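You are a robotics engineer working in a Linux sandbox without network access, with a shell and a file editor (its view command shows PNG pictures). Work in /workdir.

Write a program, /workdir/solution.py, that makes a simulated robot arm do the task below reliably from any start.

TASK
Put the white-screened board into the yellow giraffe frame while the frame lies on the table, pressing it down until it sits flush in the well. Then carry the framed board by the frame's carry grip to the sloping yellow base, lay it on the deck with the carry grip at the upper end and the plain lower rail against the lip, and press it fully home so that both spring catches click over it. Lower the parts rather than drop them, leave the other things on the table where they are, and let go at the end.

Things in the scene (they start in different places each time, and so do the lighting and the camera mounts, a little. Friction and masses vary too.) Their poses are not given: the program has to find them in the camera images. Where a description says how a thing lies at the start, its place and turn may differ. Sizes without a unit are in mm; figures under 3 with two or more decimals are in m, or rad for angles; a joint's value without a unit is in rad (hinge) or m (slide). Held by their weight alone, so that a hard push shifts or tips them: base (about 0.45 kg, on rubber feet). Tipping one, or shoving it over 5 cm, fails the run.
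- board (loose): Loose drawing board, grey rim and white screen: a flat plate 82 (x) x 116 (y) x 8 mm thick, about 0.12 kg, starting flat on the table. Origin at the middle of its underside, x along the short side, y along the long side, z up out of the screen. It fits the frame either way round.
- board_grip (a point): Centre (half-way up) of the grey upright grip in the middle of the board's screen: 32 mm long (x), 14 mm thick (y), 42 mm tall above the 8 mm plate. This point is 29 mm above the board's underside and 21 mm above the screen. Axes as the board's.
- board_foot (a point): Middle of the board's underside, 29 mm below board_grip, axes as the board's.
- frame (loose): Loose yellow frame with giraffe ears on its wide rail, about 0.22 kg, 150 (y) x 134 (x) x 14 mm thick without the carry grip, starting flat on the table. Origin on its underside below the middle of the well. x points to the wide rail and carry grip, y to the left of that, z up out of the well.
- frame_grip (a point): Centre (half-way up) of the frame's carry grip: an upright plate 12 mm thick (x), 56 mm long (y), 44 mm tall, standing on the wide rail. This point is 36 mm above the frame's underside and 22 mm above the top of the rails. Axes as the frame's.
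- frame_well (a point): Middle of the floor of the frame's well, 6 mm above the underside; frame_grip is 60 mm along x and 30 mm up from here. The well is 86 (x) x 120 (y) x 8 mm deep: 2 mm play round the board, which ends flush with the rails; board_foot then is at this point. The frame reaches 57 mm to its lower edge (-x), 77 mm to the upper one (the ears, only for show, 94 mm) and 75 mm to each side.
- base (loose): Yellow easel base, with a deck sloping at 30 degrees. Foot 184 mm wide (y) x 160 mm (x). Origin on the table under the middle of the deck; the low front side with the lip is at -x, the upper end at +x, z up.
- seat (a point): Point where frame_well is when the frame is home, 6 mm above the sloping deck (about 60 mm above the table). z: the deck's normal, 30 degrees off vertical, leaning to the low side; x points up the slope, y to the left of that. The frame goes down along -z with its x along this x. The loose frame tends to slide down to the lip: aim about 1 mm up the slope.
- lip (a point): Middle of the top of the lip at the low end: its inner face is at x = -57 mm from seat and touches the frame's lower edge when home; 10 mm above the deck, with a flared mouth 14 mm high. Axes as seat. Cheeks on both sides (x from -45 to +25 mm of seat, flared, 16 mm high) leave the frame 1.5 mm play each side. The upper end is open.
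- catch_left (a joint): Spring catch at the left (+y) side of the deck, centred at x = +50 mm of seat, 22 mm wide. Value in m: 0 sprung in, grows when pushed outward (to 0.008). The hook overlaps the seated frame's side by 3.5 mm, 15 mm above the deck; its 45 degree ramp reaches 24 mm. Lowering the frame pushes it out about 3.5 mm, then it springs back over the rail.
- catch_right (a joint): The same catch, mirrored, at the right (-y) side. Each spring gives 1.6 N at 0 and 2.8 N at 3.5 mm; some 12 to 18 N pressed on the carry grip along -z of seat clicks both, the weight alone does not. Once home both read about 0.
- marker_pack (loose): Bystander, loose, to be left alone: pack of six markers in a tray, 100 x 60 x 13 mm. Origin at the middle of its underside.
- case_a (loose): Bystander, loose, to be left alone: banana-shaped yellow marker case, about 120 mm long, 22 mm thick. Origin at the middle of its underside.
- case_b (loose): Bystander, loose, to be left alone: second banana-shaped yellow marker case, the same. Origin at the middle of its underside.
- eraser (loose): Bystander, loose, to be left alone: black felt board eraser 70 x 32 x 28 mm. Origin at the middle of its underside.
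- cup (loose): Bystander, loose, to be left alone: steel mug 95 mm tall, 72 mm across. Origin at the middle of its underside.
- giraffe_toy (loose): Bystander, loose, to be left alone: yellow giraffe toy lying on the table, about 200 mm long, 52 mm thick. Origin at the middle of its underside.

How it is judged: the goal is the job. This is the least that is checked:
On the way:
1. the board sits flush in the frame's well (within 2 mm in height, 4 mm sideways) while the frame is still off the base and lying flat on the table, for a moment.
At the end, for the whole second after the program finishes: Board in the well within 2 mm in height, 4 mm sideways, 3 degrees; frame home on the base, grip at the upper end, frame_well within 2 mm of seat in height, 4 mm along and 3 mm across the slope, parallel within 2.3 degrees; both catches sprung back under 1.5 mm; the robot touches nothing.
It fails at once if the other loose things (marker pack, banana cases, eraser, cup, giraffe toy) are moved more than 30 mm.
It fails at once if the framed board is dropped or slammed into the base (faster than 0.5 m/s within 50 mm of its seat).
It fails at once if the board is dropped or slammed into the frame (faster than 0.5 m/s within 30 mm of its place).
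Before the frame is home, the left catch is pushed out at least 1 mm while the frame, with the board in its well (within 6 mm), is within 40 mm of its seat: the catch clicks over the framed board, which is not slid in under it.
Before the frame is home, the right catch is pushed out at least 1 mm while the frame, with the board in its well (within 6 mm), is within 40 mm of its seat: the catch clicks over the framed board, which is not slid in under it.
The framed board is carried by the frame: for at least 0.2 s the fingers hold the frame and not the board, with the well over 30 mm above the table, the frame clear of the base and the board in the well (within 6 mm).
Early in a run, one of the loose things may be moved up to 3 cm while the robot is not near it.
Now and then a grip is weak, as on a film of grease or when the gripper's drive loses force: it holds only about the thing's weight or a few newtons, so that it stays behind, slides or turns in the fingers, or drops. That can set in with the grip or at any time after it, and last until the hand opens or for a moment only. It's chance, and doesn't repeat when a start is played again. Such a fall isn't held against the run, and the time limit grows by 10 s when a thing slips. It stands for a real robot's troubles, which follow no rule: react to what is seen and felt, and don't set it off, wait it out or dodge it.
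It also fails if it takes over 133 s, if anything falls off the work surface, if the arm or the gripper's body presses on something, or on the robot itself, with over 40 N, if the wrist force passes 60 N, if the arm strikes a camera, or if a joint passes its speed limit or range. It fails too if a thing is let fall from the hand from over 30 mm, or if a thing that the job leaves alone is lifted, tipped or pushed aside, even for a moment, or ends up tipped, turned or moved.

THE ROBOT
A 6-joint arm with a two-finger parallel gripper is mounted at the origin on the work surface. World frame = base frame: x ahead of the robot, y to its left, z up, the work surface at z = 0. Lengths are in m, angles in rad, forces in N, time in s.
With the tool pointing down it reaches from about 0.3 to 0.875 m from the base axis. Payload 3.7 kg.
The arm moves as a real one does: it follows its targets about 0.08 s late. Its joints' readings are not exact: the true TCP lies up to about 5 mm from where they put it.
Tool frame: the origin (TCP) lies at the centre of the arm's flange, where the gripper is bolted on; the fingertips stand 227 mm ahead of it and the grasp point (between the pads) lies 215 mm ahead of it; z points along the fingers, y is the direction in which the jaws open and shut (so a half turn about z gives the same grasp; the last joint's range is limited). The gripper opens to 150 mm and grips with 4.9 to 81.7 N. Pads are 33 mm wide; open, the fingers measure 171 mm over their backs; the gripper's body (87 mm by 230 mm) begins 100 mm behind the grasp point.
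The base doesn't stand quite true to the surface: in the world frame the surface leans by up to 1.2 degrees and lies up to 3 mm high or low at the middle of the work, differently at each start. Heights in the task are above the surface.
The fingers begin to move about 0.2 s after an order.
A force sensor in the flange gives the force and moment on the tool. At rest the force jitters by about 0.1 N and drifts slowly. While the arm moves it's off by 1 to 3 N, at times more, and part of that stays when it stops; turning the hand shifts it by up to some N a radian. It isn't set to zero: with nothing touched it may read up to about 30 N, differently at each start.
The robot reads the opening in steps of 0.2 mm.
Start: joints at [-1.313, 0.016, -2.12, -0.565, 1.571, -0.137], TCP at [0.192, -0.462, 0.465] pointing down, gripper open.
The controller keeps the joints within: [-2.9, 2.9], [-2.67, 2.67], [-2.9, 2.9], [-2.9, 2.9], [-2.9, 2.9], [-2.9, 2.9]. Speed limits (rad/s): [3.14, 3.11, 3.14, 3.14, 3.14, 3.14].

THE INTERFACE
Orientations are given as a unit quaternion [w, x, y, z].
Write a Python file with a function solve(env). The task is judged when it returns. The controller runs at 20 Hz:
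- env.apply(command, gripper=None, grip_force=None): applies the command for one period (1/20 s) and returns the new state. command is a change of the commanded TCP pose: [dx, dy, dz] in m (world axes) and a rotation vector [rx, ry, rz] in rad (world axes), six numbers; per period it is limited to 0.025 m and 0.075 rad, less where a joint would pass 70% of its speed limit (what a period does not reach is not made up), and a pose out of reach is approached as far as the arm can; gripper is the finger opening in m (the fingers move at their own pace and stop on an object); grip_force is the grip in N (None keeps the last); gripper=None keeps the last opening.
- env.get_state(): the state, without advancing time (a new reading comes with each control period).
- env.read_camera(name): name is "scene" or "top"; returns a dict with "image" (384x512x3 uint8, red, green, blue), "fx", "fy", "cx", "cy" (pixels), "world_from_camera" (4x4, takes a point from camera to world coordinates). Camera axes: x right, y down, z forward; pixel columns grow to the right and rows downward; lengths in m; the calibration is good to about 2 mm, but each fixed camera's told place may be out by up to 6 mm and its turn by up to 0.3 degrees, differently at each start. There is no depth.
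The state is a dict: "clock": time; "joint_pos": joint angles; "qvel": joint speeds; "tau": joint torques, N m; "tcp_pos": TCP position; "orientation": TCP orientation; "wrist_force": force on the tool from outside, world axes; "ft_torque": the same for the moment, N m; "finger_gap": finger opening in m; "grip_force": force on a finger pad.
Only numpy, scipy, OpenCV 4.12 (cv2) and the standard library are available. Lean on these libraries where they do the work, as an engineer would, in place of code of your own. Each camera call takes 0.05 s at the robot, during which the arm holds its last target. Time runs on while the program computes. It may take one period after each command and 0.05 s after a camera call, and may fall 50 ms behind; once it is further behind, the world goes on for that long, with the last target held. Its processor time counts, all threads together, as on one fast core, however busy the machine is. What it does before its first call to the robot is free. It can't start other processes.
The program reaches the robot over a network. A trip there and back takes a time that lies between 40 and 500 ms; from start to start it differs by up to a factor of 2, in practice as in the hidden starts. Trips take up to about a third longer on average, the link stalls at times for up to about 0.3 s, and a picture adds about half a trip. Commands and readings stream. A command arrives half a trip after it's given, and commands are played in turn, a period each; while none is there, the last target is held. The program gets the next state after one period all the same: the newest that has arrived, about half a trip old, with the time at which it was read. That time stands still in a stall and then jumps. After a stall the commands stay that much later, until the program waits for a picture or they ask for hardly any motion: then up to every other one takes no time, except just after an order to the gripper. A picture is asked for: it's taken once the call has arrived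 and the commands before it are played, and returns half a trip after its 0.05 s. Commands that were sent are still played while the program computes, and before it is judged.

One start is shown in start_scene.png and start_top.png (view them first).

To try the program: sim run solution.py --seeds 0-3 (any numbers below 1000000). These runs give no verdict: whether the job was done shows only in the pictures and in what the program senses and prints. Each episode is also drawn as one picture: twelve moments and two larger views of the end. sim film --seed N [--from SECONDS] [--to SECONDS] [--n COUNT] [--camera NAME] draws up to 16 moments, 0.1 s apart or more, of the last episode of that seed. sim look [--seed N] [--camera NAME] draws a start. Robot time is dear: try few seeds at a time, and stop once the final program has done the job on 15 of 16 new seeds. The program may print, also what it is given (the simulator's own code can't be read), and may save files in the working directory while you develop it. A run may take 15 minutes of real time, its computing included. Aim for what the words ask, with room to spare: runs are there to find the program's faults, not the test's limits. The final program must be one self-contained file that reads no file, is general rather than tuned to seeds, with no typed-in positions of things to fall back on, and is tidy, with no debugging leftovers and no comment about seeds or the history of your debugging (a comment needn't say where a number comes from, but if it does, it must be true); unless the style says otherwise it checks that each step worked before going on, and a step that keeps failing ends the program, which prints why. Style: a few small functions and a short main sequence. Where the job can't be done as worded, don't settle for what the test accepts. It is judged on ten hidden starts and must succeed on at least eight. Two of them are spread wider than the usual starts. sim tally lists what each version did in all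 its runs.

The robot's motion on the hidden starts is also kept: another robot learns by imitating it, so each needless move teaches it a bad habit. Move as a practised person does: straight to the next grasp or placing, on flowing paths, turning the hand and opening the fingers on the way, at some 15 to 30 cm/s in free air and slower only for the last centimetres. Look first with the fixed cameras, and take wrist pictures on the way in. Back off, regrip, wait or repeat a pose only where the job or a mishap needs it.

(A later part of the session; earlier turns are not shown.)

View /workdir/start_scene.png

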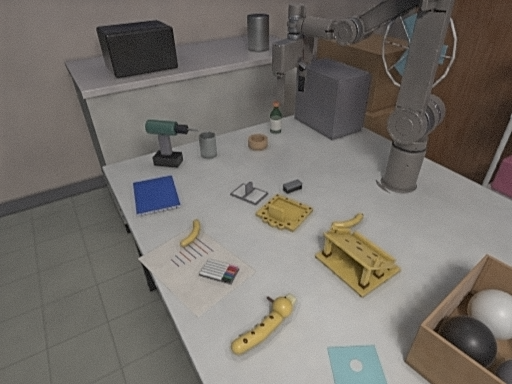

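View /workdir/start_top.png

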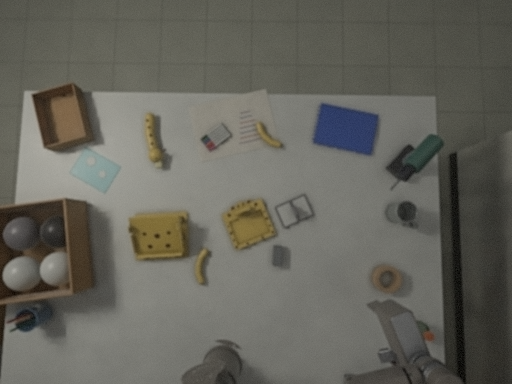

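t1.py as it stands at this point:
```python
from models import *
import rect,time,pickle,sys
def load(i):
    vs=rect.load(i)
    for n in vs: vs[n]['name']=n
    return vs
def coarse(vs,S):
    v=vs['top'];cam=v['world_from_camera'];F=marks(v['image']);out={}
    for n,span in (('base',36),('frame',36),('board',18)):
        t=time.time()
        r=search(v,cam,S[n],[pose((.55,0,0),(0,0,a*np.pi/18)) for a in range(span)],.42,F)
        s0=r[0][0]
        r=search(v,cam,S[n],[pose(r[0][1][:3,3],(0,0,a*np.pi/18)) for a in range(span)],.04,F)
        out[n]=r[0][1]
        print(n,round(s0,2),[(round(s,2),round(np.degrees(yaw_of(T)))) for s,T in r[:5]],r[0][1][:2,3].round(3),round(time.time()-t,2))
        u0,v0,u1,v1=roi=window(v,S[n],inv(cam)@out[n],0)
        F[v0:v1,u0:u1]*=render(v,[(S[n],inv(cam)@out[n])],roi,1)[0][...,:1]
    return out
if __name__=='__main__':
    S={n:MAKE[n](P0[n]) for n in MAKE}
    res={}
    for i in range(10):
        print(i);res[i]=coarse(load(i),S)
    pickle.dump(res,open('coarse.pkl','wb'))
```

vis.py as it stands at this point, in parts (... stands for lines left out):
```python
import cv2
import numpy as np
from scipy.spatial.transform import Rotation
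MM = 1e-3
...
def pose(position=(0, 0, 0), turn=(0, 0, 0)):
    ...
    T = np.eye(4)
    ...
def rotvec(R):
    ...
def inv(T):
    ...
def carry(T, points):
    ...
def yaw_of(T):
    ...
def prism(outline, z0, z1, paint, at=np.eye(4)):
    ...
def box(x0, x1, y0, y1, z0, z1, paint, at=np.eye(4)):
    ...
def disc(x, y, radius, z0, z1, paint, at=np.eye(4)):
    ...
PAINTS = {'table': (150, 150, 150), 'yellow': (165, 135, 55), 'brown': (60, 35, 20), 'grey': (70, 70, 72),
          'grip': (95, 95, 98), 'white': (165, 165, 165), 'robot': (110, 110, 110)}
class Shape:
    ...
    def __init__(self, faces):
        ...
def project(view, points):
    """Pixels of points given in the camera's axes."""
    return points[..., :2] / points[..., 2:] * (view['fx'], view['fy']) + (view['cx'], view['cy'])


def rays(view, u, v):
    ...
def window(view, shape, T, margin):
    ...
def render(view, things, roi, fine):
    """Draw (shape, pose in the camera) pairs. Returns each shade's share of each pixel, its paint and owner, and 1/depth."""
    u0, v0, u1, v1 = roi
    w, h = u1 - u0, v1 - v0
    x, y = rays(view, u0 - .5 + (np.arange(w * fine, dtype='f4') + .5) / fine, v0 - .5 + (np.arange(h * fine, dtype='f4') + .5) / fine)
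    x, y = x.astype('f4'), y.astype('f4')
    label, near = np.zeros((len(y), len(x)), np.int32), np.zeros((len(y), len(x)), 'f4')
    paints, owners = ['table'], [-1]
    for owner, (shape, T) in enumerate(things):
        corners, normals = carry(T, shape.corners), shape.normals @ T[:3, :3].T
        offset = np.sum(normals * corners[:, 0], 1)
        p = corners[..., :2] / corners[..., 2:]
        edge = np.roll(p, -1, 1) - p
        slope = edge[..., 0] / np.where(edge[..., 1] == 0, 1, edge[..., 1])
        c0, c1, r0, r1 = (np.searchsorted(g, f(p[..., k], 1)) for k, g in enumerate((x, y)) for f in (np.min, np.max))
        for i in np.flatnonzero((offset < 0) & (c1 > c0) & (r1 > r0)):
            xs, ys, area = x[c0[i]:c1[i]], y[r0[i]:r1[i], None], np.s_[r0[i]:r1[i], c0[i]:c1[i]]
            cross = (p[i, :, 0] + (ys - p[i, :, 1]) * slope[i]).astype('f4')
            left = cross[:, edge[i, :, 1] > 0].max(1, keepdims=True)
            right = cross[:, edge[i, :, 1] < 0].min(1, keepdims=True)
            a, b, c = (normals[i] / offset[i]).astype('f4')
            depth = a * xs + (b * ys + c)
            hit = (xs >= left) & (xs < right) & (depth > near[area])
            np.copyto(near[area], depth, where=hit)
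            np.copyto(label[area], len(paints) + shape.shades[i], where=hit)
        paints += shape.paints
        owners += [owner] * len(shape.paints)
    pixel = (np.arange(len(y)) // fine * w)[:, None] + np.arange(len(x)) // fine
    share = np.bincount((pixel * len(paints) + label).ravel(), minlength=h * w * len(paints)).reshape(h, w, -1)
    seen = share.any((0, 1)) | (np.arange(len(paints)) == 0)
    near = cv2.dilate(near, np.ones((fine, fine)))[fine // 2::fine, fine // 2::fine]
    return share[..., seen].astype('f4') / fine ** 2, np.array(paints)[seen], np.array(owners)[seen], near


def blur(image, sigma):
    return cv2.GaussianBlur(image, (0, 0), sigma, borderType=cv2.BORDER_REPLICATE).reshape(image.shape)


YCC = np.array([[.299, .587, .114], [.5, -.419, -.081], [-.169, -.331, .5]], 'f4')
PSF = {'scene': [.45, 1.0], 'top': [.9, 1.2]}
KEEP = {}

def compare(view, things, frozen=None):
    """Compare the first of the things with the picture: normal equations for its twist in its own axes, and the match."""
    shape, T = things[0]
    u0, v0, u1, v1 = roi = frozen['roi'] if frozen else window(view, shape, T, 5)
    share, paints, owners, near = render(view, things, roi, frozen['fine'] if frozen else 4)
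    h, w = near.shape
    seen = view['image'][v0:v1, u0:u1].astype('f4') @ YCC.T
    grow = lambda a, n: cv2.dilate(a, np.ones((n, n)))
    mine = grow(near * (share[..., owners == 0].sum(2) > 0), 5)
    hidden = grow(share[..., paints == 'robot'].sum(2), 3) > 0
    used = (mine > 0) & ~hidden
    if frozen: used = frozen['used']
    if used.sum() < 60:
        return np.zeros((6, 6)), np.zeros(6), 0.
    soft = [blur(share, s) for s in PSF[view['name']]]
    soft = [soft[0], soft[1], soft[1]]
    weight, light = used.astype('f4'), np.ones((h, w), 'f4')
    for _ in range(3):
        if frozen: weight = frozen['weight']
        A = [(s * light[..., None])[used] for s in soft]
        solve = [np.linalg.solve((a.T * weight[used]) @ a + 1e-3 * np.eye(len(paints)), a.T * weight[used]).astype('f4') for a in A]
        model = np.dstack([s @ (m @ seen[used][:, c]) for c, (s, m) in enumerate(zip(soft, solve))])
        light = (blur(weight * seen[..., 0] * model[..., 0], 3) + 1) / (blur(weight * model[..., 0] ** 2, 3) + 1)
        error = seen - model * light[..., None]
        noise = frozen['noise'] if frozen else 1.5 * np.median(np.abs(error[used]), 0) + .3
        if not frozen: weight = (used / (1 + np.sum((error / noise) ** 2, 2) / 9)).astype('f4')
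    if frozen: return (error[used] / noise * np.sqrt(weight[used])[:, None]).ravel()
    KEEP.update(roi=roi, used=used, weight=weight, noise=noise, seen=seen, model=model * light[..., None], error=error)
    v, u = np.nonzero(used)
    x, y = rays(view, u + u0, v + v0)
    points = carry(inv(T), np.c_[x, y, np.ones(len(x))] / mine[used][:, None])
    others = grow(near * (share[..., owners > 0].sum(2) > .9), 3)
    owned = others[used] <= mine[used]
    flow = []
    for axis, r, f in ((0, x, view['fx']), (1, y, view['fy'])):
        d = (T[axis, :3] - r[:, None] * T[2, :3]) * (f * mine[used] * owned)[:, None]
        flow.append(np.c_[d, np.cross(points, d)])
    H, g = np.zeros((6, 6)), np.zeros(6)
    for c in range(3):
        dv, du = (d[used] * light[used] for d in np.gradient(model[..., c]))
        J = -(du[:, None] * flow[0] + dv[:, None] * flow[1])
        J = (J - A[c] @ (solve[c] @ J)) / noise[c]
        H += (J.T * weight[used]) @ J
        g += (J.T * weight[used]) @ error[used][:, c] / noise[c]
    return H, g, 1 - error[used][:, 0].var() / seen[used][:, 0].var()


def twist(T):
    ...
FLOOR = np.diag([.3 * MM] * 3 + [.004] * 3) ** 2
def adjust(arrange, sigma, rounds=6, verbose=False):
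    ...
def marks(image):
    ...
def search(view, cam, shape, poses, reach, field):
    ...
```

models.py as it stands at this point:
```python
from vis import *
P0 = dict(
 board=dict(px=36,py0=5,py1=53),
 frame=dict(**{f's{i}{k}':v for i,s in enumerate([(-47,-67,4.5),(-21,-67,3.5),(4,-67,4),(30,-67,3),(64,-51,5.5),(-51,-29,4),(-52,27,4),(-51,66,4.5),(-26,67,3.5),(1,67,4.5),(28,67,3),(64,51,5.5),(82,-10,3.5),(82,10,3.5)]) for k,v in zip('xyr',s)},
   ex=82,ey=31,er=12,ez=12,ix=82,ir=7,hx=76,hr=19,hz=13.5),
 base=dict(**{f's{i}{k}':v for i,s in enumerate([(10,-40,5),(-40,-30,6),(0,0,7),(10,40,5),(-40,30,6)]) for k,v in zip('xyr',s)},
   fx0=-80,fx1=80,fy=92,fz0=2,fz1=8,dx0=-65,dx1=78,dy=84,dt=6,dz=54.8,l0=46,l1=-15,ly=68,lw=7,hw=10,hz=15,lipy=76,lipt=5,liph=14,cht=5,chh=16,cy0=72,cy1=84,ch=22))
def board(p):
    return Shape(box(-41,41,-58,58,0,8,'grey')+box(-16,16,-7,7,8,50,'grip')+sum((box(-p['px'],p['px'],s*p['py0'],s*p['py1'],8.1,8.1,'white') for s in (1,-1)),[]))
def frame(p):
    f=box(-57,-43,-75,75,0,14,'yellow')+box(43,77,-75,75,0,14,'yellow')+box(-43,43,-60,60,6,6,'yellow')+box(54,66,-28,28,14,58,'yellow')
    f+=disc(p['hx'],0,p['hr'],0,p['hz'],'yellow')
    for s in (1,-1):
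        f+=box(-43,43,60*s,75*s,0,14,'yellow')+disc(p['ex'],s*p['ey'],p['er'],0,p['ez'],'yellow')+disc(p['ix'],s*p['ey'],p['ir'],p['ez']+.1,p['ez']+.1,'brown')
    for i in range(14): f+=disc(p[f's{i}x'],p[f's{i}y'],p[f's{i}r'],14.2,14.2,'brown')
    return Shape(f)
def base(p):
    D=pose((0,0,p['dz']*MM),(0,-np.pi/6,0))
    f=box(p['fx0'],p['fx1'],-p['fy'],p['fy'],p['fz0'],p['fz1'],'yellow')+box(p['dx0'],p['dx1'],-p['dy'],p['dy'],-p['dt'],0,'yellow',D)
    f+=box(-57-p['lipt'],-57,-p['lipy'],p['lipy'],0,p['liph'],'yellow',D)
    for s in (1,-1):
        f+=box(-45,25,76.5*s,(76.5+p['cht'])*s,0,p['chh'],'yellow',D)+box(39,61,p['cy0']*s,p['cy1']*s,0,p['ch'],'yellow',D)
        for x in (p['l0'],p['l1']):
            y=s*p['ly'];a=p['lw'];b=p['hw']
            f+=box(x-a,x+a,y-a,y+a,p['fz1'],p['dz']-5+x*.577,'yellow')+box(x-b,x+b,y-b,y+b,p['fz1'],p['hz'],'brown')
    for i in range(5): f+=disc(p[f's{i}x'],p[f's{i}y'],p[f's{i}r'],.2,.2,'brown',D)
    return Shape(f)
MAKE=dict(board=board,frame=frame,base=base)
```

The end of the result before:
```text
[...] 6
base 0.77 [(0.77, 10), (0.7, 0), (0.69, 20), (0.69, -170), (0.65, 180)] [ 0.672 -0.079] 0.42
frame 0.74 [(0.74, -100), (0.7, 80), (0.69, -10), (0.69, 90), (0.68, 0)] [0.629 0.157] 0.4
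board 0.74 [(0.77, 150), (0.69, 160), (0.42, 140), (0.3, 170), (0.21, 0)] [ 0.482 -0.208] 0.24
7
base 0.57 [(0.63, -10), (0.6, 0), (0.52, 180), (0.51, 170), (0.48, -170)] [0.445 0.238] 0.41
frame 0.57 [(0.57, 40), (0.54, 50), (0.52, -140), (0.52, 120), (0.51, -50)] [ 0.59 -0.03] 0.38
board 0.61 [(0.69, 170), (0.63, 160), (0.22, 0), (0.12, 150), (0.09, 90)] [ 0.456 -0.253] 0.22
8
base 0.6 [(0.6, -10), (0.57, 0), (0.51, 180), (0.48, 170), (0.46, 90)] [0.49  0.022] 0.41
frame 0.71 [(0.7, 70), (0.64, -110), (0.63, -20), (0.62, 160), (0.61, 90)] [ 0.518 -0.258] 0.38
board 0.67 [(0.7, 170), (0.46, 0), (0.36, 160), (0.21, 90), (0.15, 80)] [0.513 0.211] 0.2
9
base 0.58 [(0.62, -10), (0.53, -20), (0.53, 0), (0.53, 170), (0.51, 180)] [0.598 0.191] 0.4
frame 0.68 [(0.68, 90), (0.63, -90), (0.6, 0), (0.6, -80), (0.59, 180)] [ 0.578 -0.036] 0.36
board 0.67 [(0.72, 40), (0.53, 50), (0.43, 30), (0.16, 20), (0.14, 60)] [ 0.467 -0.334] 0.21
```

```bash
cd /workdir; cat > t2.py <<'E'
from models import *
from t1 import load
import vis,pickle,sys,time,os
from multiprocessing import Pool
N=['board','frame','base']
def mk(vs,S,C):
    def poses(x):
        table=pose((.55,0,x[0]),(x[1],x[2],0))@pose((-.55,0,0))
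        P={n:table@pose(x[3+3*k:5+3*k].tolist()+[0])@C[n]@pose(turn=(0,0,x[5+3*k])) for k,n in enumerate(N)}
        cams={n:vs[n]['world_from_camera']@pose(x[12+6*k:15+6*k],x[15+6*k:18+6*k]) for k,n in enumerate(vs)}
        return P,cams
    def arrange(x):
        P,cams=poses(x);out=[]
        for c in vs:
            B=inv(cams[c]);Q={n:(S[n],B@P[n]) for n in N}
            for n in N: out.append((vs[c],[Q[n]]+[Q[m] for m in N if m!=n]))
        return out
    return arrange,poses
SIG=np.array([.002,.009,.009]+[.02,.02,.2]*3+([.0025]*3+[.002]*3)*2)
def flat(P):return [(n,k) for n in N for k in P[n]]
def work(a):
    i,P,C,psf,jac=a
    vis.PSF.update(psf)
    vs=load(i);S={n:MAKE[n](P[n]) for n in N}
    arr,poses=mk(vs,S,C);t=time.time()
    x,m,cov=adjust(arr,SIG,12);t=time.time()-t
    Q,cams=poses(x)
    C={n:pose(x[3+3*k:5+3*k].tolist()+[0])@C[n]@pose(turn=(0,0,x[5+3*k])) for k,n in enumerate(N)}
    keys=flat(P);K=len(keys)+4;H=np.zeros((K+24,K+24));g=np.zeros(K+24);pics=[]
    for s,(v,th) in enumerate(arr(x)):
        compare(v,th);fz=dict(KEEP);fz['fine']=6;n=N[s%3]
        b=lambda a:cv2.resize(np.clip(a@inv(YCC).T,0,255).astype('u1')[...,::-1],(240,200),interpolation=cv2.INTER_CUBIC)
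        pics.append(np.vstack([b(fz['seen']),b(fz['model']),b(fz['error']*fz['used'][...,None]*3+[128,0,0])]))
        if not jac: continue
        r=compare(v,th,fz);J=np.zeros((len(r),K+24))
        for j,(nn,k) in enumerate(keys):
            if nn!=n: continue
            d=.04 if k in('ez','hz') and 0 else .5
            f=lambda e:compare(v,[(MAKE[n]({**P[n],k:P[n][k]+e}),th[0][1])]+th[1:],fz)
            J[:,j]=(f(d)-f(-d))/(2*d)
        for c in (0,1):
            j=len(keys)+c+2*(v['name']=='top');o=list(vis.PSF[v['name']]);vis.PSF[v['name']]=[o[0]+.02*(c==0),o[1]+.02*(c==1)]
            J[:,j]=(compare(v,th,fz)-r)/.02;vis.PSF[v['name']]=o
        for j in range(24):
            if 3<=j<12 and (j-3)//3!=s%3 or j>=12 and (j-12)//6!=s//3: continue
            e=np.zeros(24);e[j]=.005 if j in(5,8,11) else .0004
            J[:,K+j]=(compare(v,arr(x+e)[s][1],fz)-compare(v,arr(x-e)[s][1],fz))/(2*e[j])
        H+=J.T@J/4;g-=J.T@r/4
    H[K:,K:]+=np.diag(SIG**-2.);g[K:]-=x/SIG**2
    W=H[:K,K:]@inv(H[K:,K:])
    cv2.imwrite(f'fit{i}.png',np.hstack(pics))
    return C,H[:K,:K]-W@H[K:,:K],g[:K]-W@g[K:],x,m,t,np.sqrt(np.diag(cov))
if __name__=='__main__':
    np.set_printoptions(precision=2,suppress=True,linewidth=200)
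    if os.path.exists('st.pkl'): P,Cs,psf=pickle.load(open('st.pkl','rb'));P={n:{k:P[n].get(k,v) for k,v in P0[n].items()} for n in N}
    else: P,Cs,psf=P0,pickle.load(open('coarse.pkl','rb')),PSF
    n_it=int(sys.argv[1])
    for it in range(n_it+1):
        with Pool(4) as p: R=p.map(work,[(i,P,Cs[i],psf,it<n_it) for i in Cs])
        for i,r in zip(list(Cs),R):
            Cs[i]=r[0]
            if it==n_it: print(i,'table',(r[3][0]*1e3).round(1),np.degrees(r[3][1:3]),'sd',np.degrees(r[6][1:3]),'cam',r[3][12:]/SIG[12:],np.array(r[4]),round(r[5],1))
        print(np.mean([r[4] for r in R],0)*100,psf)
        if it==n_it:break
        keys=flat(P);H=sum(r[1] for r in R);g=sum(r[2] for r in R)
        d=np.linalg.solve(H+np.eye(len(g))*2,g);d=np.clip(d*1.3,-2,2)
        for (n,k),e in zip(keys,d):P[n][k]=round(float(P[n][k]+e),2)
        e=np.clip(d[-4:],-.1,.1);psf={'scene':[float(round(max(.2,a+b),2)) for a,b in zip(psf['scene'],e[:2])],'top':[float(round(a+b,2)) for a,b in zip(psf['top'],e[2:])]}
        pickle.dump((P,Cs,psf),open('st.pkl','wb'))
    print(P)
E
export OMP_NUM_THREADS=1 OPENBLAS_NUM_THREADS=1; time python3 t2.py 6; python3 -c "
import cv2,numpy as np
cv2.imwrite('z.png',np.vstack([cv2.imread(f'fit{i}.png') for i in (1,5,9)]))"
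```

View /workdir/z.png

```text
[88.88 66.51 65.3  89.3  74.17 76.24] {'scene': [0.45, 1.0], 'top': [0.9, 1.2]}
[90.78 70.44 67.92 90.06 74.76 79.51] {'scene': [0.55, 1.1], 'top': [1.0, 1.3]}
[91.36 71.65 70.26 90.42 75.13 80.99] {'scene': [0.6, 1.2], 'top': [1.05, 1.4]}
[91.48 72.43 72.42 90.67 75.07 82.36] {'scene': [0.59, 1.3], 'top': [1.05, 1.5]}
[91.56 72.79 74.29 90.75 75.19 83.8 ] {'scene': [0.6, 1.4], 'top': [1.05, 1.6]}
[91.57 72.96 76.47 90.77 75.24 84.32] {'scene': [0.59, 1.5], 'top': [1.04, 1.7]}
0 table -3.2 [0.97 0.61] sd [0.11 0.13] cam [-1.65  0.97 -2.62 -0.75 -0.88 -1.14  1.52  2.62 -1.48 -0.93  2.13  0.01] [0.94 0.79 0.82 0.91 0.71 0.89] 0.6
1 table -6.2 [0.42 0.77] sd [0.09 0.13] cam [ 0.1  -1.91 -2.26 -0.66  1.34 -0.96  0.67  0.16 -1.06  0.24  3.23 -0.74] [0.94 0.76 0.76 0.88 0.78 0.82] 0.6
2 table -5.2 [1.19 0.04] sd [0.09 0.12] cam [-1.51 -2.13 -2.4   0.01 -1.27 -0.94 -0.16  1.55 -0.28 -1.85  2.22  0.19] [0.89 0.66 0.73 0.9  0.78 0.76] 0.4
3 table -4.4 [ 0.43 -0.9 ] sd [0.09 0.13] cam [ 0.17 -0.16 -1.28  1.18 -0.55  0.14  0.89  0.18 -1.9  -0.48 -0.36  0.6 ] [0.94 0.74 0.84 0.91 0.69 0.89] 0.5
4 table -6.0 [0.19 0.27] sd [0.1  0.13] cam [-0.25 -0.54  0.03 -2.69  0.52  0.46 -0.44 -0.32 -3.29 -1.31  1.96 -1.11] [0.91 0.78 0.76 0.92 0.74 0.79] 0.5
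5 table -2.6 [ 0.31 -0.22] sd [0.09 0.13] cam [ 0.95  1.9  -1.93  1.49  1.17  2.86  2.84  0.23 -1.96 -0.63 -1.5  -1.42] [0.91 0.72 0.74 0.94 0.79 0.87] 0.8
6 table -3.0 [0.12 1.17] sd [0.11 0.13] cam [ 0.53  0.13 -1.4   0.58  0.16  0.19  1.29  0.06 -1.16  0.48  0.3   0.21] [0.88 0.76 0.85 0.92 0.79 0.86] 0.5
7 table -3.7 [ 0.73 -0.39] sd [0.1  0.12] cam [-0.31  0.54 -1.38  0.27 -1.12  0.51  1.03  0.79 -2.06 -1.26 -0.04  0.51] [0.92 0.73 0.81 0.9  0.76 0.89] 0.4
8 table -4.6 [0.16 0.36] sd [0.1  0.13] cam [-0.7  -1.37 -1.05 -0.62  0.31 -1.53 -0.24  0.52 -1.21  0.11  2.14 -0.1 ] [0.91 0.62 0.81 0.89 0.71 0.86] 0.5
9 table -6.1 [-0.08  1.9 ] sd [0.1  0.13] cam [-2.18  1.05 -3.31  1.77 -0.33 -1.19  1.91  3.08 -3.1   0.89 -0.22 -0.48] [0.93 0.75 0.71 0.92 0.79 0.84] 0.7
[91.66 73.01 78.35 90.81 75.38 84.56] {'scene': [0.59, 1.6], 'top': [1.04, 1.8]}
{'board': {'px': 36.57, 'py0': 4.32, 'py1': 53.64}, 'frame': {'s0x': -48.78, 's0y': -67.95, 's0r': 4.32, 's1x': -22.47, 's1y': -67.42, 's1r': 3.18, 's2x': 3.74, 's2y': -67.29, 's2r': 4.12, 's3x': 30.39, 's3y': -66.7, 's3r': 2.74, 's4x': 64.34, 's4y': -50.65, 's4r': 5.11, 's5x': -50.81, 's5y': -28.74, 's5r': 3.7, 's6x': -50.98, 's6y': 27.75, 's6r': 3.65, 's7x': -48.93, 's7y': 67.78, 's7r': 4.37, 's8x': -22.54, 's8y': 67.4, 's8r': 3.1, 's9x': 3.94, 's9y': 67.26, 's9r': 4.15, 's10x': 29.88, 's10y': 67.43, 's10r': 2.5, 's11x': 64.75, 's11y': 50.19, 's11r': 5.25, 's12x': 81.54, 's12y': -10.39, 's12r': 3.9, 's13x': 81.23, 's13y': 9.65, 's13r': 3.97, 'ex': 77.27, 'ey': 29.98, 'er': 14.3, 'ez': 12.75, 'ix': 82.38, 'ir': 5.75, 'hx': 73.81, 'hr': 21.64, 'hz': 11.57}, 'base': {'s0x': 19.14, 's0y': -38.75, 's0r': 5.82, 's1x': -31.24, 's1y': -28.98, 's1r': 7.53, 's2x': 8.95, 's2y': 1.41, 's2r': 8.44, 's3x': 19.09, 's3y': 41.93, 's3r': 5.71, 's4x': -31.43, 's4y': 31.48, 's4r': 7.41, 'fx0': -72.27, 'fx1': 86.66, 'fy': 92.27, 'fz0': 0.02, 'fz1': 10.16, 'dx0': -60.19, 'dx1': 81.63, 'dy': 82.52, 'dt': 6.42, 'dz': 55.25, 'l0': 58.0, 'l1': -3.0,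 'ly': 70.11, 'lw': 6.45, 'hw': 10.94, 'hz': 22.88, 'lipy': 73.89, 'lipt': 7.79, 'liph': 15.85, 'cht': 7.17, 'chh': 17.31, 'cy0': 74.65, 'cy1': 81.85, 'ch': 24.96}}

real	2m1.366s
user	6m28.242s
sys	0m4.731s
```

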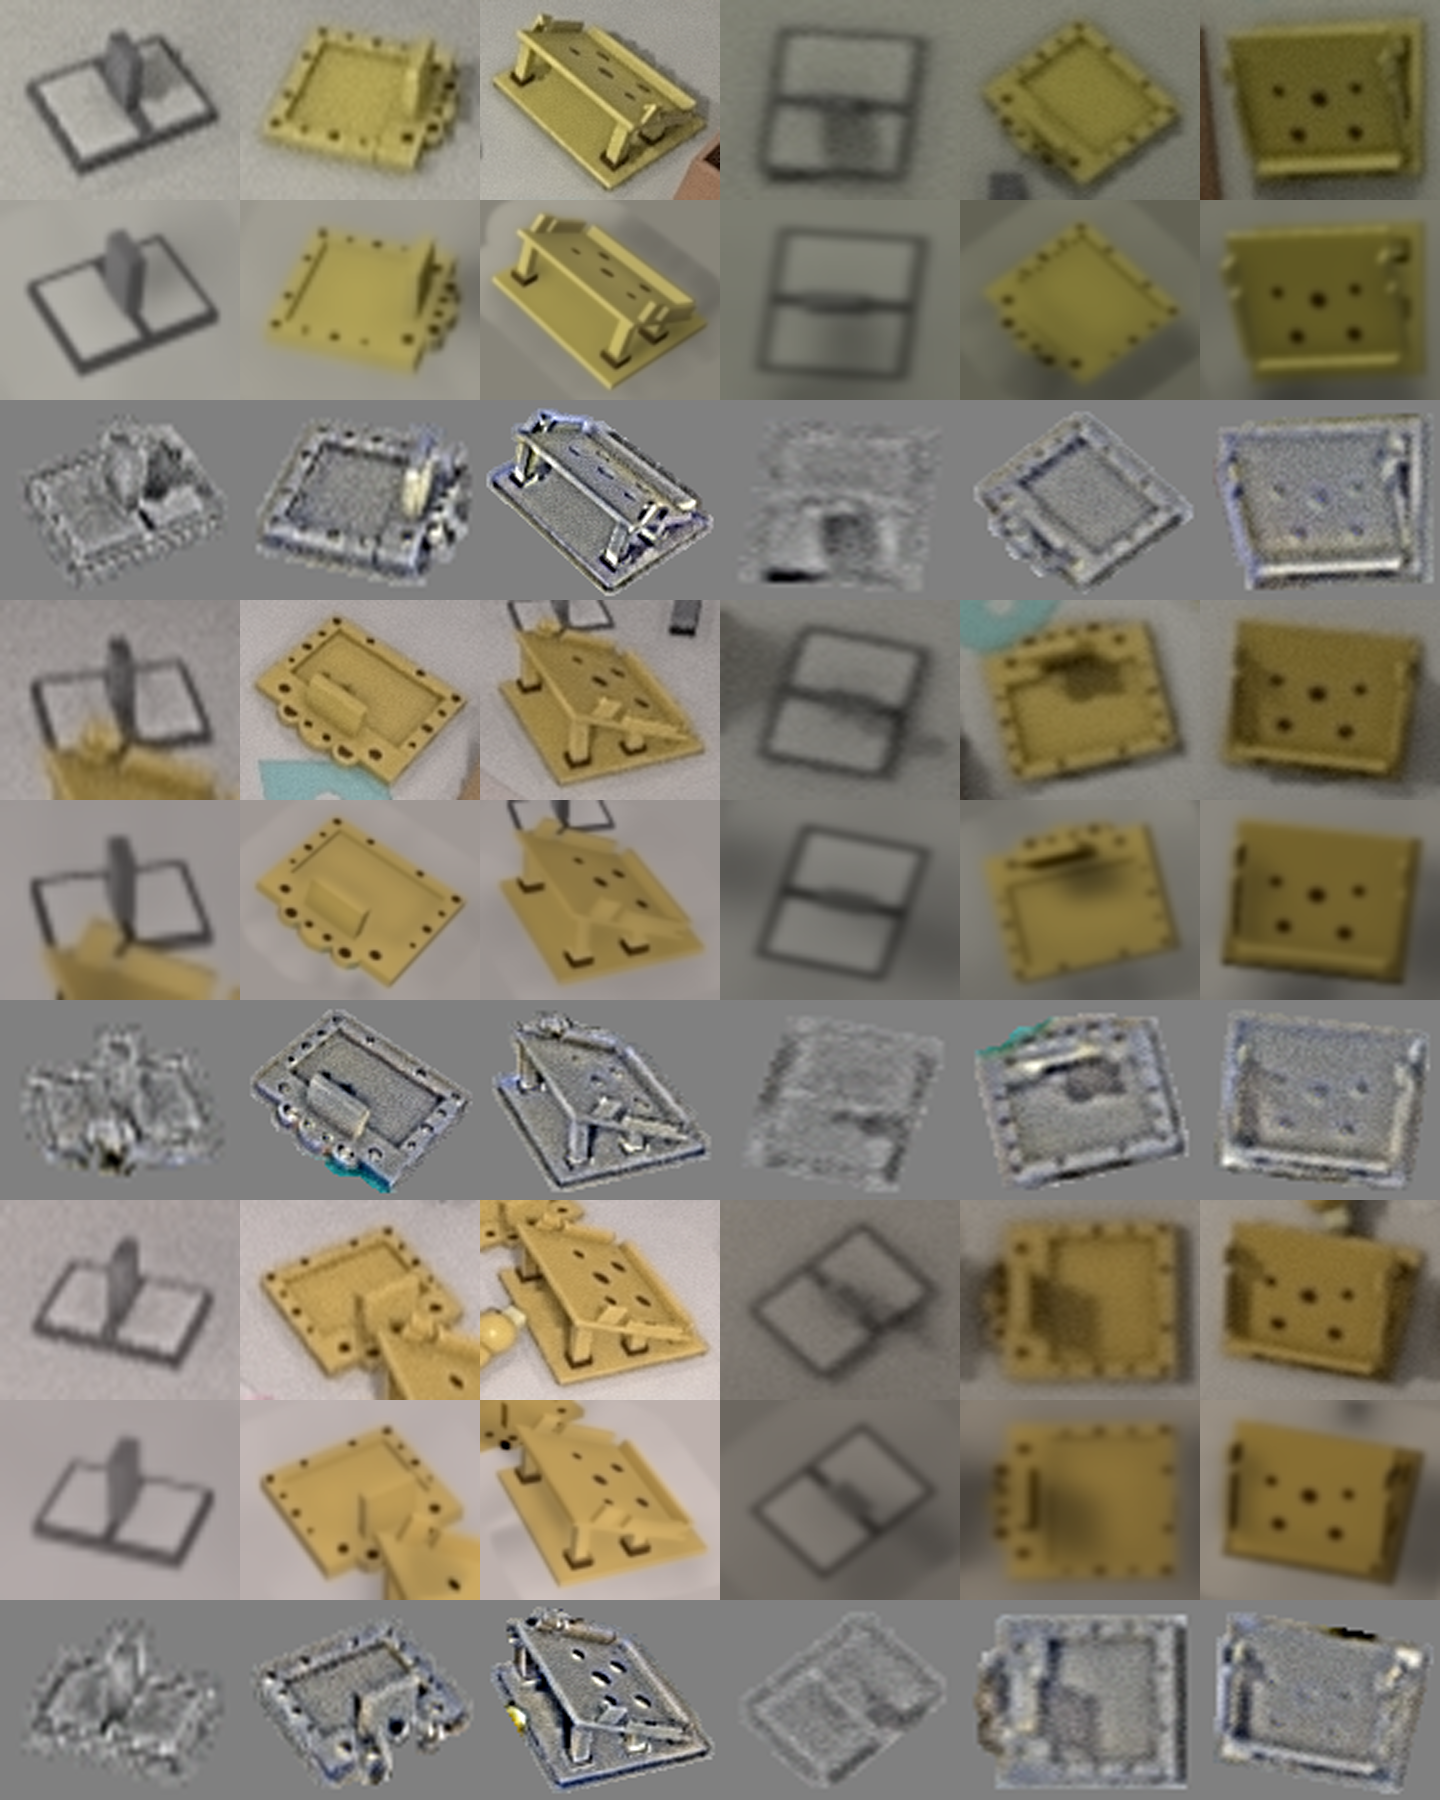

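```bash
cd /workdir; python3 - <<'E'
s=open('vis.py').read()
s=s.replace("""    near = cv2.dilate(near, np.ones((fine, fine)))[fine // 2::fine, fine // 2::fine]
    return share[..., seen].astype('f4') / fine ** 2, np.array(paints)[seen], np.array(owners)[seen], near
""","""    return share[..., seen].astype('f4') / fine ** 2, np.array(paints)[seen], np.array(owners)[seen], near
""")
s=s.replace("""    h, w = near.shape
""","""    h, w = share.shape[:2]
    fine = len(near) // h
    G = PSF[view['name']]
    nook = cv2.resize(np.clip((blur(near, G[4] * fine) - near) / (near ** 2 + 1e-6) / (G[5] * .01), 0, 1), (w, h), interpolation=cv2.INTER_AREA)
    near = cv2.dilate(near, np.ones((fine, fine)))[fine // 2::fine, fine // 2::fine]
""")
s=s.replace("""    soft = [blur(share, s) for s in PSF[view['name']]]
    soft = [soft[0], soft[1], soft[1]]
""","""    layers = np.dstack([share, nook])
    soft = blur(layers, G[0])
    soft = [soft + G[2] * (soft - blur(soft, G[3]))] + [blur(layers, G[1])] * 2
""")
s=s.replace("1e-3 * np.eye(len(paints))","1e-3 * np.eye(a.shape[1])")
s=s.replace("PSF = {'scene': [.45, 1.0], 'top': [.9, 1.2]}","PSF = {'scene': [.65, 1.7, .5, 1.2, 1.5, .4, 0, 0], 'top': [1.05, 1.8, 0, 1.2, 1.5, .4, 0, 0]}")
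s=s.replace("""    shape, T = things[0]
    u0, v0""","""    shape, T = things[0]
    G = PSF[view['name']]
    c = T[:2, 3] / T[2, 3]; r2 = c @ c; k = G[6] * .1; f = 1 + G[7] * .02
    W = np.eye(4); W[:2, :2] = f * ((1 + k * r2) * np.eye(2) + 2 * k * np.outer(c, c)); W[:2, 2] = -2 * f * k * r2 * c
    if k or f != 1:
        view = dict(view); view['W'] = W
    u0, v0""")
s=s.replace("""        offset = np.sum(normals""","""        if 'W' in view: corners = carry(view['W'], corners); normals = normals @ inv(view['W'])[:3, :3]
        offset = np.sum(normals""")
s=s.replace("""    return points[..., :2] / points[..., 2:] * (""","""    if 'W' in view: points = carry(view['W'], points)
    return points[..., :2] / points[..., 2:] * (""")
open('vis.py','w').write(s)
s=open('t2.py').read()
s=s.replace("        return P,cams","        P['table']=table\n        return P,cams")
s=s.replace("for m in N if m!=n]))","for m in N if m!=n]+[(TABLE,B@P['table'])]))")
s=s.replace("N=['board'","TABLE=Shape(box(200,900,-600,600,-.1,-.1,'table'))\nN=['board'")
s=s.replace("K=len(keys)+4","K=len(keys)+16").replace("for c in (0,1):","for c in range(8):").replace("c+2*(v['name']","c+8*(v['name']").replace("[o[0]+.02*(c==0),o[1]+.02*(c==1)]","[a+.04*(c==q) for q,a in enumerate(o)]").replace("-r)/.02","-r)/.04")
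a=s.index("        e=np.clip(d[-4:]");b=s.index("        pickle.dump((P,Cs")
s=s[:a]+"        e=np.clip(d[-16:]/1.3,-.2,.2);psf={c:[float(round(max(.1 if q in(0,1,3,4,5) else -9,a+e[8*k+q]),3)) for q,a in enumerate(psf[c])] for k,c in enumerate(('scene','top'))}\n"+s[b:]
s=s.replace("    n_it=int","    if len(psf['top'])<8: psf=PSF\n    n_it=int")
open('t2.py','w').write(s)
s=open('models.py').read()
s=s.replace("hz=13.5)","hz=13.5,sz=14.8,iz=.8)").replace("14.2,14.2,'brown'","p['sz'],p['sz'],'brown'").replace("p['ez']+.1,p['ez']+.1","p['ez']+p['iz'],p['ez']+p['iz']")
s=s.replace(",.2,.2,'brown'",",p['sz'],p['sz'],'brown'").replace("ch=22))","ch=22,sz=.8,lfx=5,lfz=10,lft=3,cfx=5,cfz=11,cft=3,kt=5,kz=15,ky=71.5,kx=11,chx0=-45,chx1=25))")
s=s.replace("""    f+=box(-57-p['lipt'],-57,-p['lipy'],p['lipy'],0,p['liph'],'yellow',D)
""","""    def bar(out,a,b,at): return prism(out,a,b,'yellow',at)
    U=pose(turn=(np.pi/2,0,0))
    def wall(x,t,fz,fx,h,a,b,at,ft):
        return bar([(x,0),(x+t,0),(x+t,fz),(x,fz)],a,b,at@U)+bar([(x,fz),(x+ft,fz),(x+fx+ft,h),(x+fx,h)],a,b,at@U)
    f+=wall(57,p['lipt'],p['lfz'],p['lfx'],p['liph'],-p['lipy'],p['lipy'],D@pose(turn=(0,0,np.pi)),p['lft'])
""")
s=s.replace("""        f+=box(-45,25,76.5*s,(76.5+p['cht'])*s,0,p['chh'],'yellow',D)+box(39,61,p['cy0']*s,p['cy1']*s,0,p['ch'],'yellow',D)
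""","""        Q=D@pose(turn=(0,0,s*np.pi/2))
        f+=wall(76.5,p['cht'],p['cfz'],p['cfx'],p['chh'],*sorted((s*p['chx0'],s*p['chx1'])),Q,p['cft'])
        a,b=sorted((s*(50-p['kx']),s*(50+p['kx'])))
        f+=bar([(p['cy0'],0),(p['cy1'],0),(p['cy1'],p['kz']),(p['cy0'],p['kz'])],a,b,Q@U)+bar([(p['ky'],p['kz']),(p['cy1'],p['kz']),(p['cy1'],p['ch']),(p['ky']+p['ch']-p['kz']-1,p['ch'])],a,b,Q@U)
""")
open('models.py','w').write(s)
import pickle
P,C,psf=pickle.load(open('st.pkl','rb'));P['base'].update(lipt=5,cht=4,cy0=77,cy1=83,ch=24);pickle.dump((P,C,psf),open('st.pkl','wb'))
E
export OMP_NUM_THREADS=1 OPENBLAS_NUM_THREADS=1; time python3 t2.py 10; python3 -c "
import cv2,numpy as np
cv2.imwrite('z.png',np.vstack([cv2.imread(f'fit{i}.png') for i in (1,5,9)]))"
```

View /workdir/z.png

```text
[92.12 81.59 83.54 91.82 82.42 86.17] {'scene': [0.65, 1.7, 0.5, 1.2, 1.5, 0.4, 0, 0], 'top': [1.05, 1.8, 0, 1.2, 1.5, 0.4, 0, 0]}
[92.83 82.49 85.17 91.68 83.46 87.87] {'scene': [0.699, 1.9, 0.7, 1.4, 1.472, 0.2, 0.018, 0.033], 'top': [1.25, 2.0, 0.2, 1.2, 1.684, 0.232, 0.002, 0.037]}
[92.79 82.59 85.98 91.45 83.11 87.83] {'scene': [0.703, 1.989, 0.9, 1.33, 1.474, 0.163, 0.031, 0.076], 'top': [1.343, 2.154, 0.4, 1.0, 1.753, 0.175, -0.023, 0.068]}
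[92.74 82.93 85.77 91.07 83.   87.58] {'scene': [0.721, 2.018, 1.085, 1.151, 1.545, 0.193, 0.051, 0.107], 'top': [1.426, 2.223, 0.6, 0.8, 1.929, 0.202, -0.06, 0.099]}
[92.66 82.75 86.19 91.36 82.98 87.71] {'scene': [0.732, 2.036, 1.224, 1.063, 1.585, 0.2, 0.048, 0.146], 'top': [1.368, 2.239, 0.8, 0.6, 1.892, 0.18, -0.087, 0.143]}
[92.68 82.93 85.89 91.55 82.91 87.86] {'scene': [0.756, 2.045, 1.424, 0.927, 1.635, 0.22, 0.053, 0.189], 'top': [1.403, 2.259, 1.0, 0.8, 1.961, 0.199, -0.105, 0.159]}
[92.67 82.74 86.18 91.88 83.07 88.  ] {'scene': [0.755, 2.053, 1.47, 0.942, 1.651, 0.221, 0.047, 0.23], 'top': [1.324, 2.255, 1.2, 0.656, 1.904, 0.192, -0.113, 0.178]}
[92.7  82.66 86.26 92.07 83.06 88.22] {'scene': [0.771, 2.061, 1.67, 0.867, 1.689, 0.241, 0.055, 0.268], 'top': [1.34, 2.269, 1.4, 0.856, 1.971, 0.214, -0.121, 0.196]}
[92.67 82.6  86.26 91.96 83.01 88.16] {'scene': [0.776, 2.063, 1.777, 0.853, 1.706, 0.245, 0.066, 0.3], 'top': [1.342, 2.273, 1.6, 0.656, 1.981, 0.218, -0.134, 0.224]}
[92.74 82.48 86.24 92.16 82.97 88.2 ] {'scene': [0.782, 2.064, 1.865, 0.836, 1.718, 0.245, 0.068, 0.33], 'top': [1.328, 2.277, 1.8, 0.816, 1.968, 0.213, -0.131, 0.24]}
0 table 2.8 [0.81 0.62] sd [0.11 0.13] cam [-1.18  1.96 -2.07  0.98 -1.   -0.42  1.85  2.57  1.16 -0.31  0.    0.3 ] [0.94 0.86 0.89 0.92 0.81 0.91] 1.1
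1 table -0.2 [-0.05  1.02] sd [0.09 0.13] cam [ 0.1  -1.57 -2.44  1.15  1.67 -0.77  0.93  0.72  2.51  0.99  1.79 -0.93] [0.94 0.84 0.85 0.89 0.87 0.87] 0.6
2 table -1.6 [ 1.18 -0.37] sd [0.09 0.12] cam [-1.99 -3.14 -1.17 -0.74 -0.41 -1.48 -1.84  1.38  2.11 -1.7   2.89 -0.75] [0.9  0.78 0.84 0.92 0.88 0.86] 0.5
3 table -0.6 [-0.05 -1.21] sd [0.09 0.13] cam [ 1.61  0.78 -1.85  3.11 -1.07  2.49  2.5  -0.32  0.09 -1.17 -2.81  1.02] [0.95 0.85 0.87 0.93 0.81 0.9 ] 0.6
4 table -4.4 [0.27 0.75] sd [0.09 0.13] cam [-1.77 -1.84  0.56 -3.66  1.63 -1.66 -2.25  0.48 -1.63 -0.33  3.88 -2.34] [0.92 0.87 0.87 0.92 0.81 0.85] 0.4
5 table -1.8 [0.73 0.18] sd [0.09 0.13] cam [-0.06  0.11 -0.52 -0.62  1.76  0.95  0.4   0.19 -0.92 -0.02  0.92 -2.09] [0.93 0.85 0.86 0.94 0.81 0.89] 0.9
6 table -0.2 [0.54 1.22] sd [0.1  0.13] cam [-0.25 -0.74  0.12 -0.52  0.64 -1.09 -0.6  -0.04  0.42  1.13  1.44 -0.2 ] [0.89 0.82 0.89 0.94 0.86 0.88] 0.5
7 table 1.7 [ 0.64 -0.43] sd [0.1  0.12] cam [ 0.39  0.01 -0.65  0.75 -1.47  1.24  0.69  0.11  1.39 -1.6  -0.68  0.92] [0.92 0.83 0.88 0.91 0.83 0.91] 0.4
8 table 0.9 [-0.59  0.41] sd [0.1  0.13] cam [-0.14 -0.66 -0.91  1.06  0.84  0.4   0.21  0.45  1.61  0.23 -0.3  -0.99] [0.93 0.77 0.88 0.9  0.82 0.9 ] 0.5
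9 table -0.4 [-0.01  2.26] sd [0.1  0.13] cam [-2.69  0.17 -2.35  1.91 -0.1  -3.    0.49  3.4   0.57  2.16  0.38 -0.22] [0.94 0.78 0.8  0.94 0.82 0.86] 1.0
[92.66 82.53 86.22 92.08 83.06 88.22] {'scene': [0.781, 2.064, 1.847, 0.839, 1.727, 0.247, 0.077, 0.365], 'top': [1.322, 2.282, 2.0, 0.641, 1.982, 0.224, -0.137, 0.266]}
{'board': {'px': 35.63, 'py0': 5.01, 'py1': 52.58}, 'frame': {'s0x': -48.17, 's0y': -67.02, 's0r': 4.8, 's1x': -22.2, 's1y': -66.94, 's1r': 3.64, 's2x': 3.71, 's2y': -66.95, 's2r': 4.58, 's3x': 30.0, 's3y': -66.88, 's3r': 3.16, 's4x': 63.65, 's4y': -50.06, 's4r': 5.58, 's5x': -50.46, 's5y': -28.35, 's5r': 4.32, 's6x': -50.6, 's6y': 27.71, 's6r': 4.34, 's7x': -48.17, 's7y': 67.03, 's7r': 4.88, 's8x': -22.19, 's8y': 66.89, 's8r': 3.71, 's9x': 3.76, 's9y': 66.89, 's9r': 4.65, 's10x': 29.61, 's10y': 67.17, 's10r': 2.94, 's11x': 63.85, 's11y': 49.69, 's11r': 5.63, 's12x': 81.19, 's12y': -10.39, 's12r': 3.6, 's13x': 80.95, 's13y': 10.0, 's13r': 3.6, 'ex': 76.31, 'ey': 29.88, 'er': 14.69, 'ez': 12.36, 'ix': 80.73, 'ir': 6.44, 'hx': 72.3, 'hr': 22.5, 'hz': 12.44, 'sz': 14.12, 'iz': 0.91}, 'base': {'s0x': 21.05, 's0y': -38.88, 's0r': 5.72, 's1x': -28.82, 's1y': -28.98, 's1r': 7.54, 's2x': 11.03, 's2y': 0.94, 's2r': 8.52, 's3x': 21.12, 's3y': 40.96, 's3r': 5.72, 's4x': -28.92, 's4y': 30.72, 's4r': 7.52, 'fx0': -70.15, 'fx1': 86.8, 'fy': 91.38, 'fz0': -0.98, 'fz1': 11.17, 'dx0': -65.0, 'dx1': 82.62, 'dy': 82.47, 'dt': 6.19, 'dz': 53.78, 'l0': 60.03, 'l1': 0.42, 'ly': 69.8, 'lw': 6.74, 'hw': 10.9, 'hz': 17.83, 'lipy': 74.94, 'lipt': 5.19, 'liph': 16.81, 'cht': 5.37, 'chh': 16.54, 'cy0': 75.14, 'cy1': 81.37, 'ch': 24.6, 'sz': 1.59, 'lfx': 6.05, 'lfz': 12.72, 'lft': 0.38, 'cfx': 2.96, 'cfz': 10.49, 'cft': 3.59, 'kt': 5.0, 'kz': 19.3, 'ky': 72.59, 'kx': 10.94, 'chx0': -44.25, 'chx1': 25.26}}

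real	6m12.665s
user	19m50.704s
sys	0m8.164s
```

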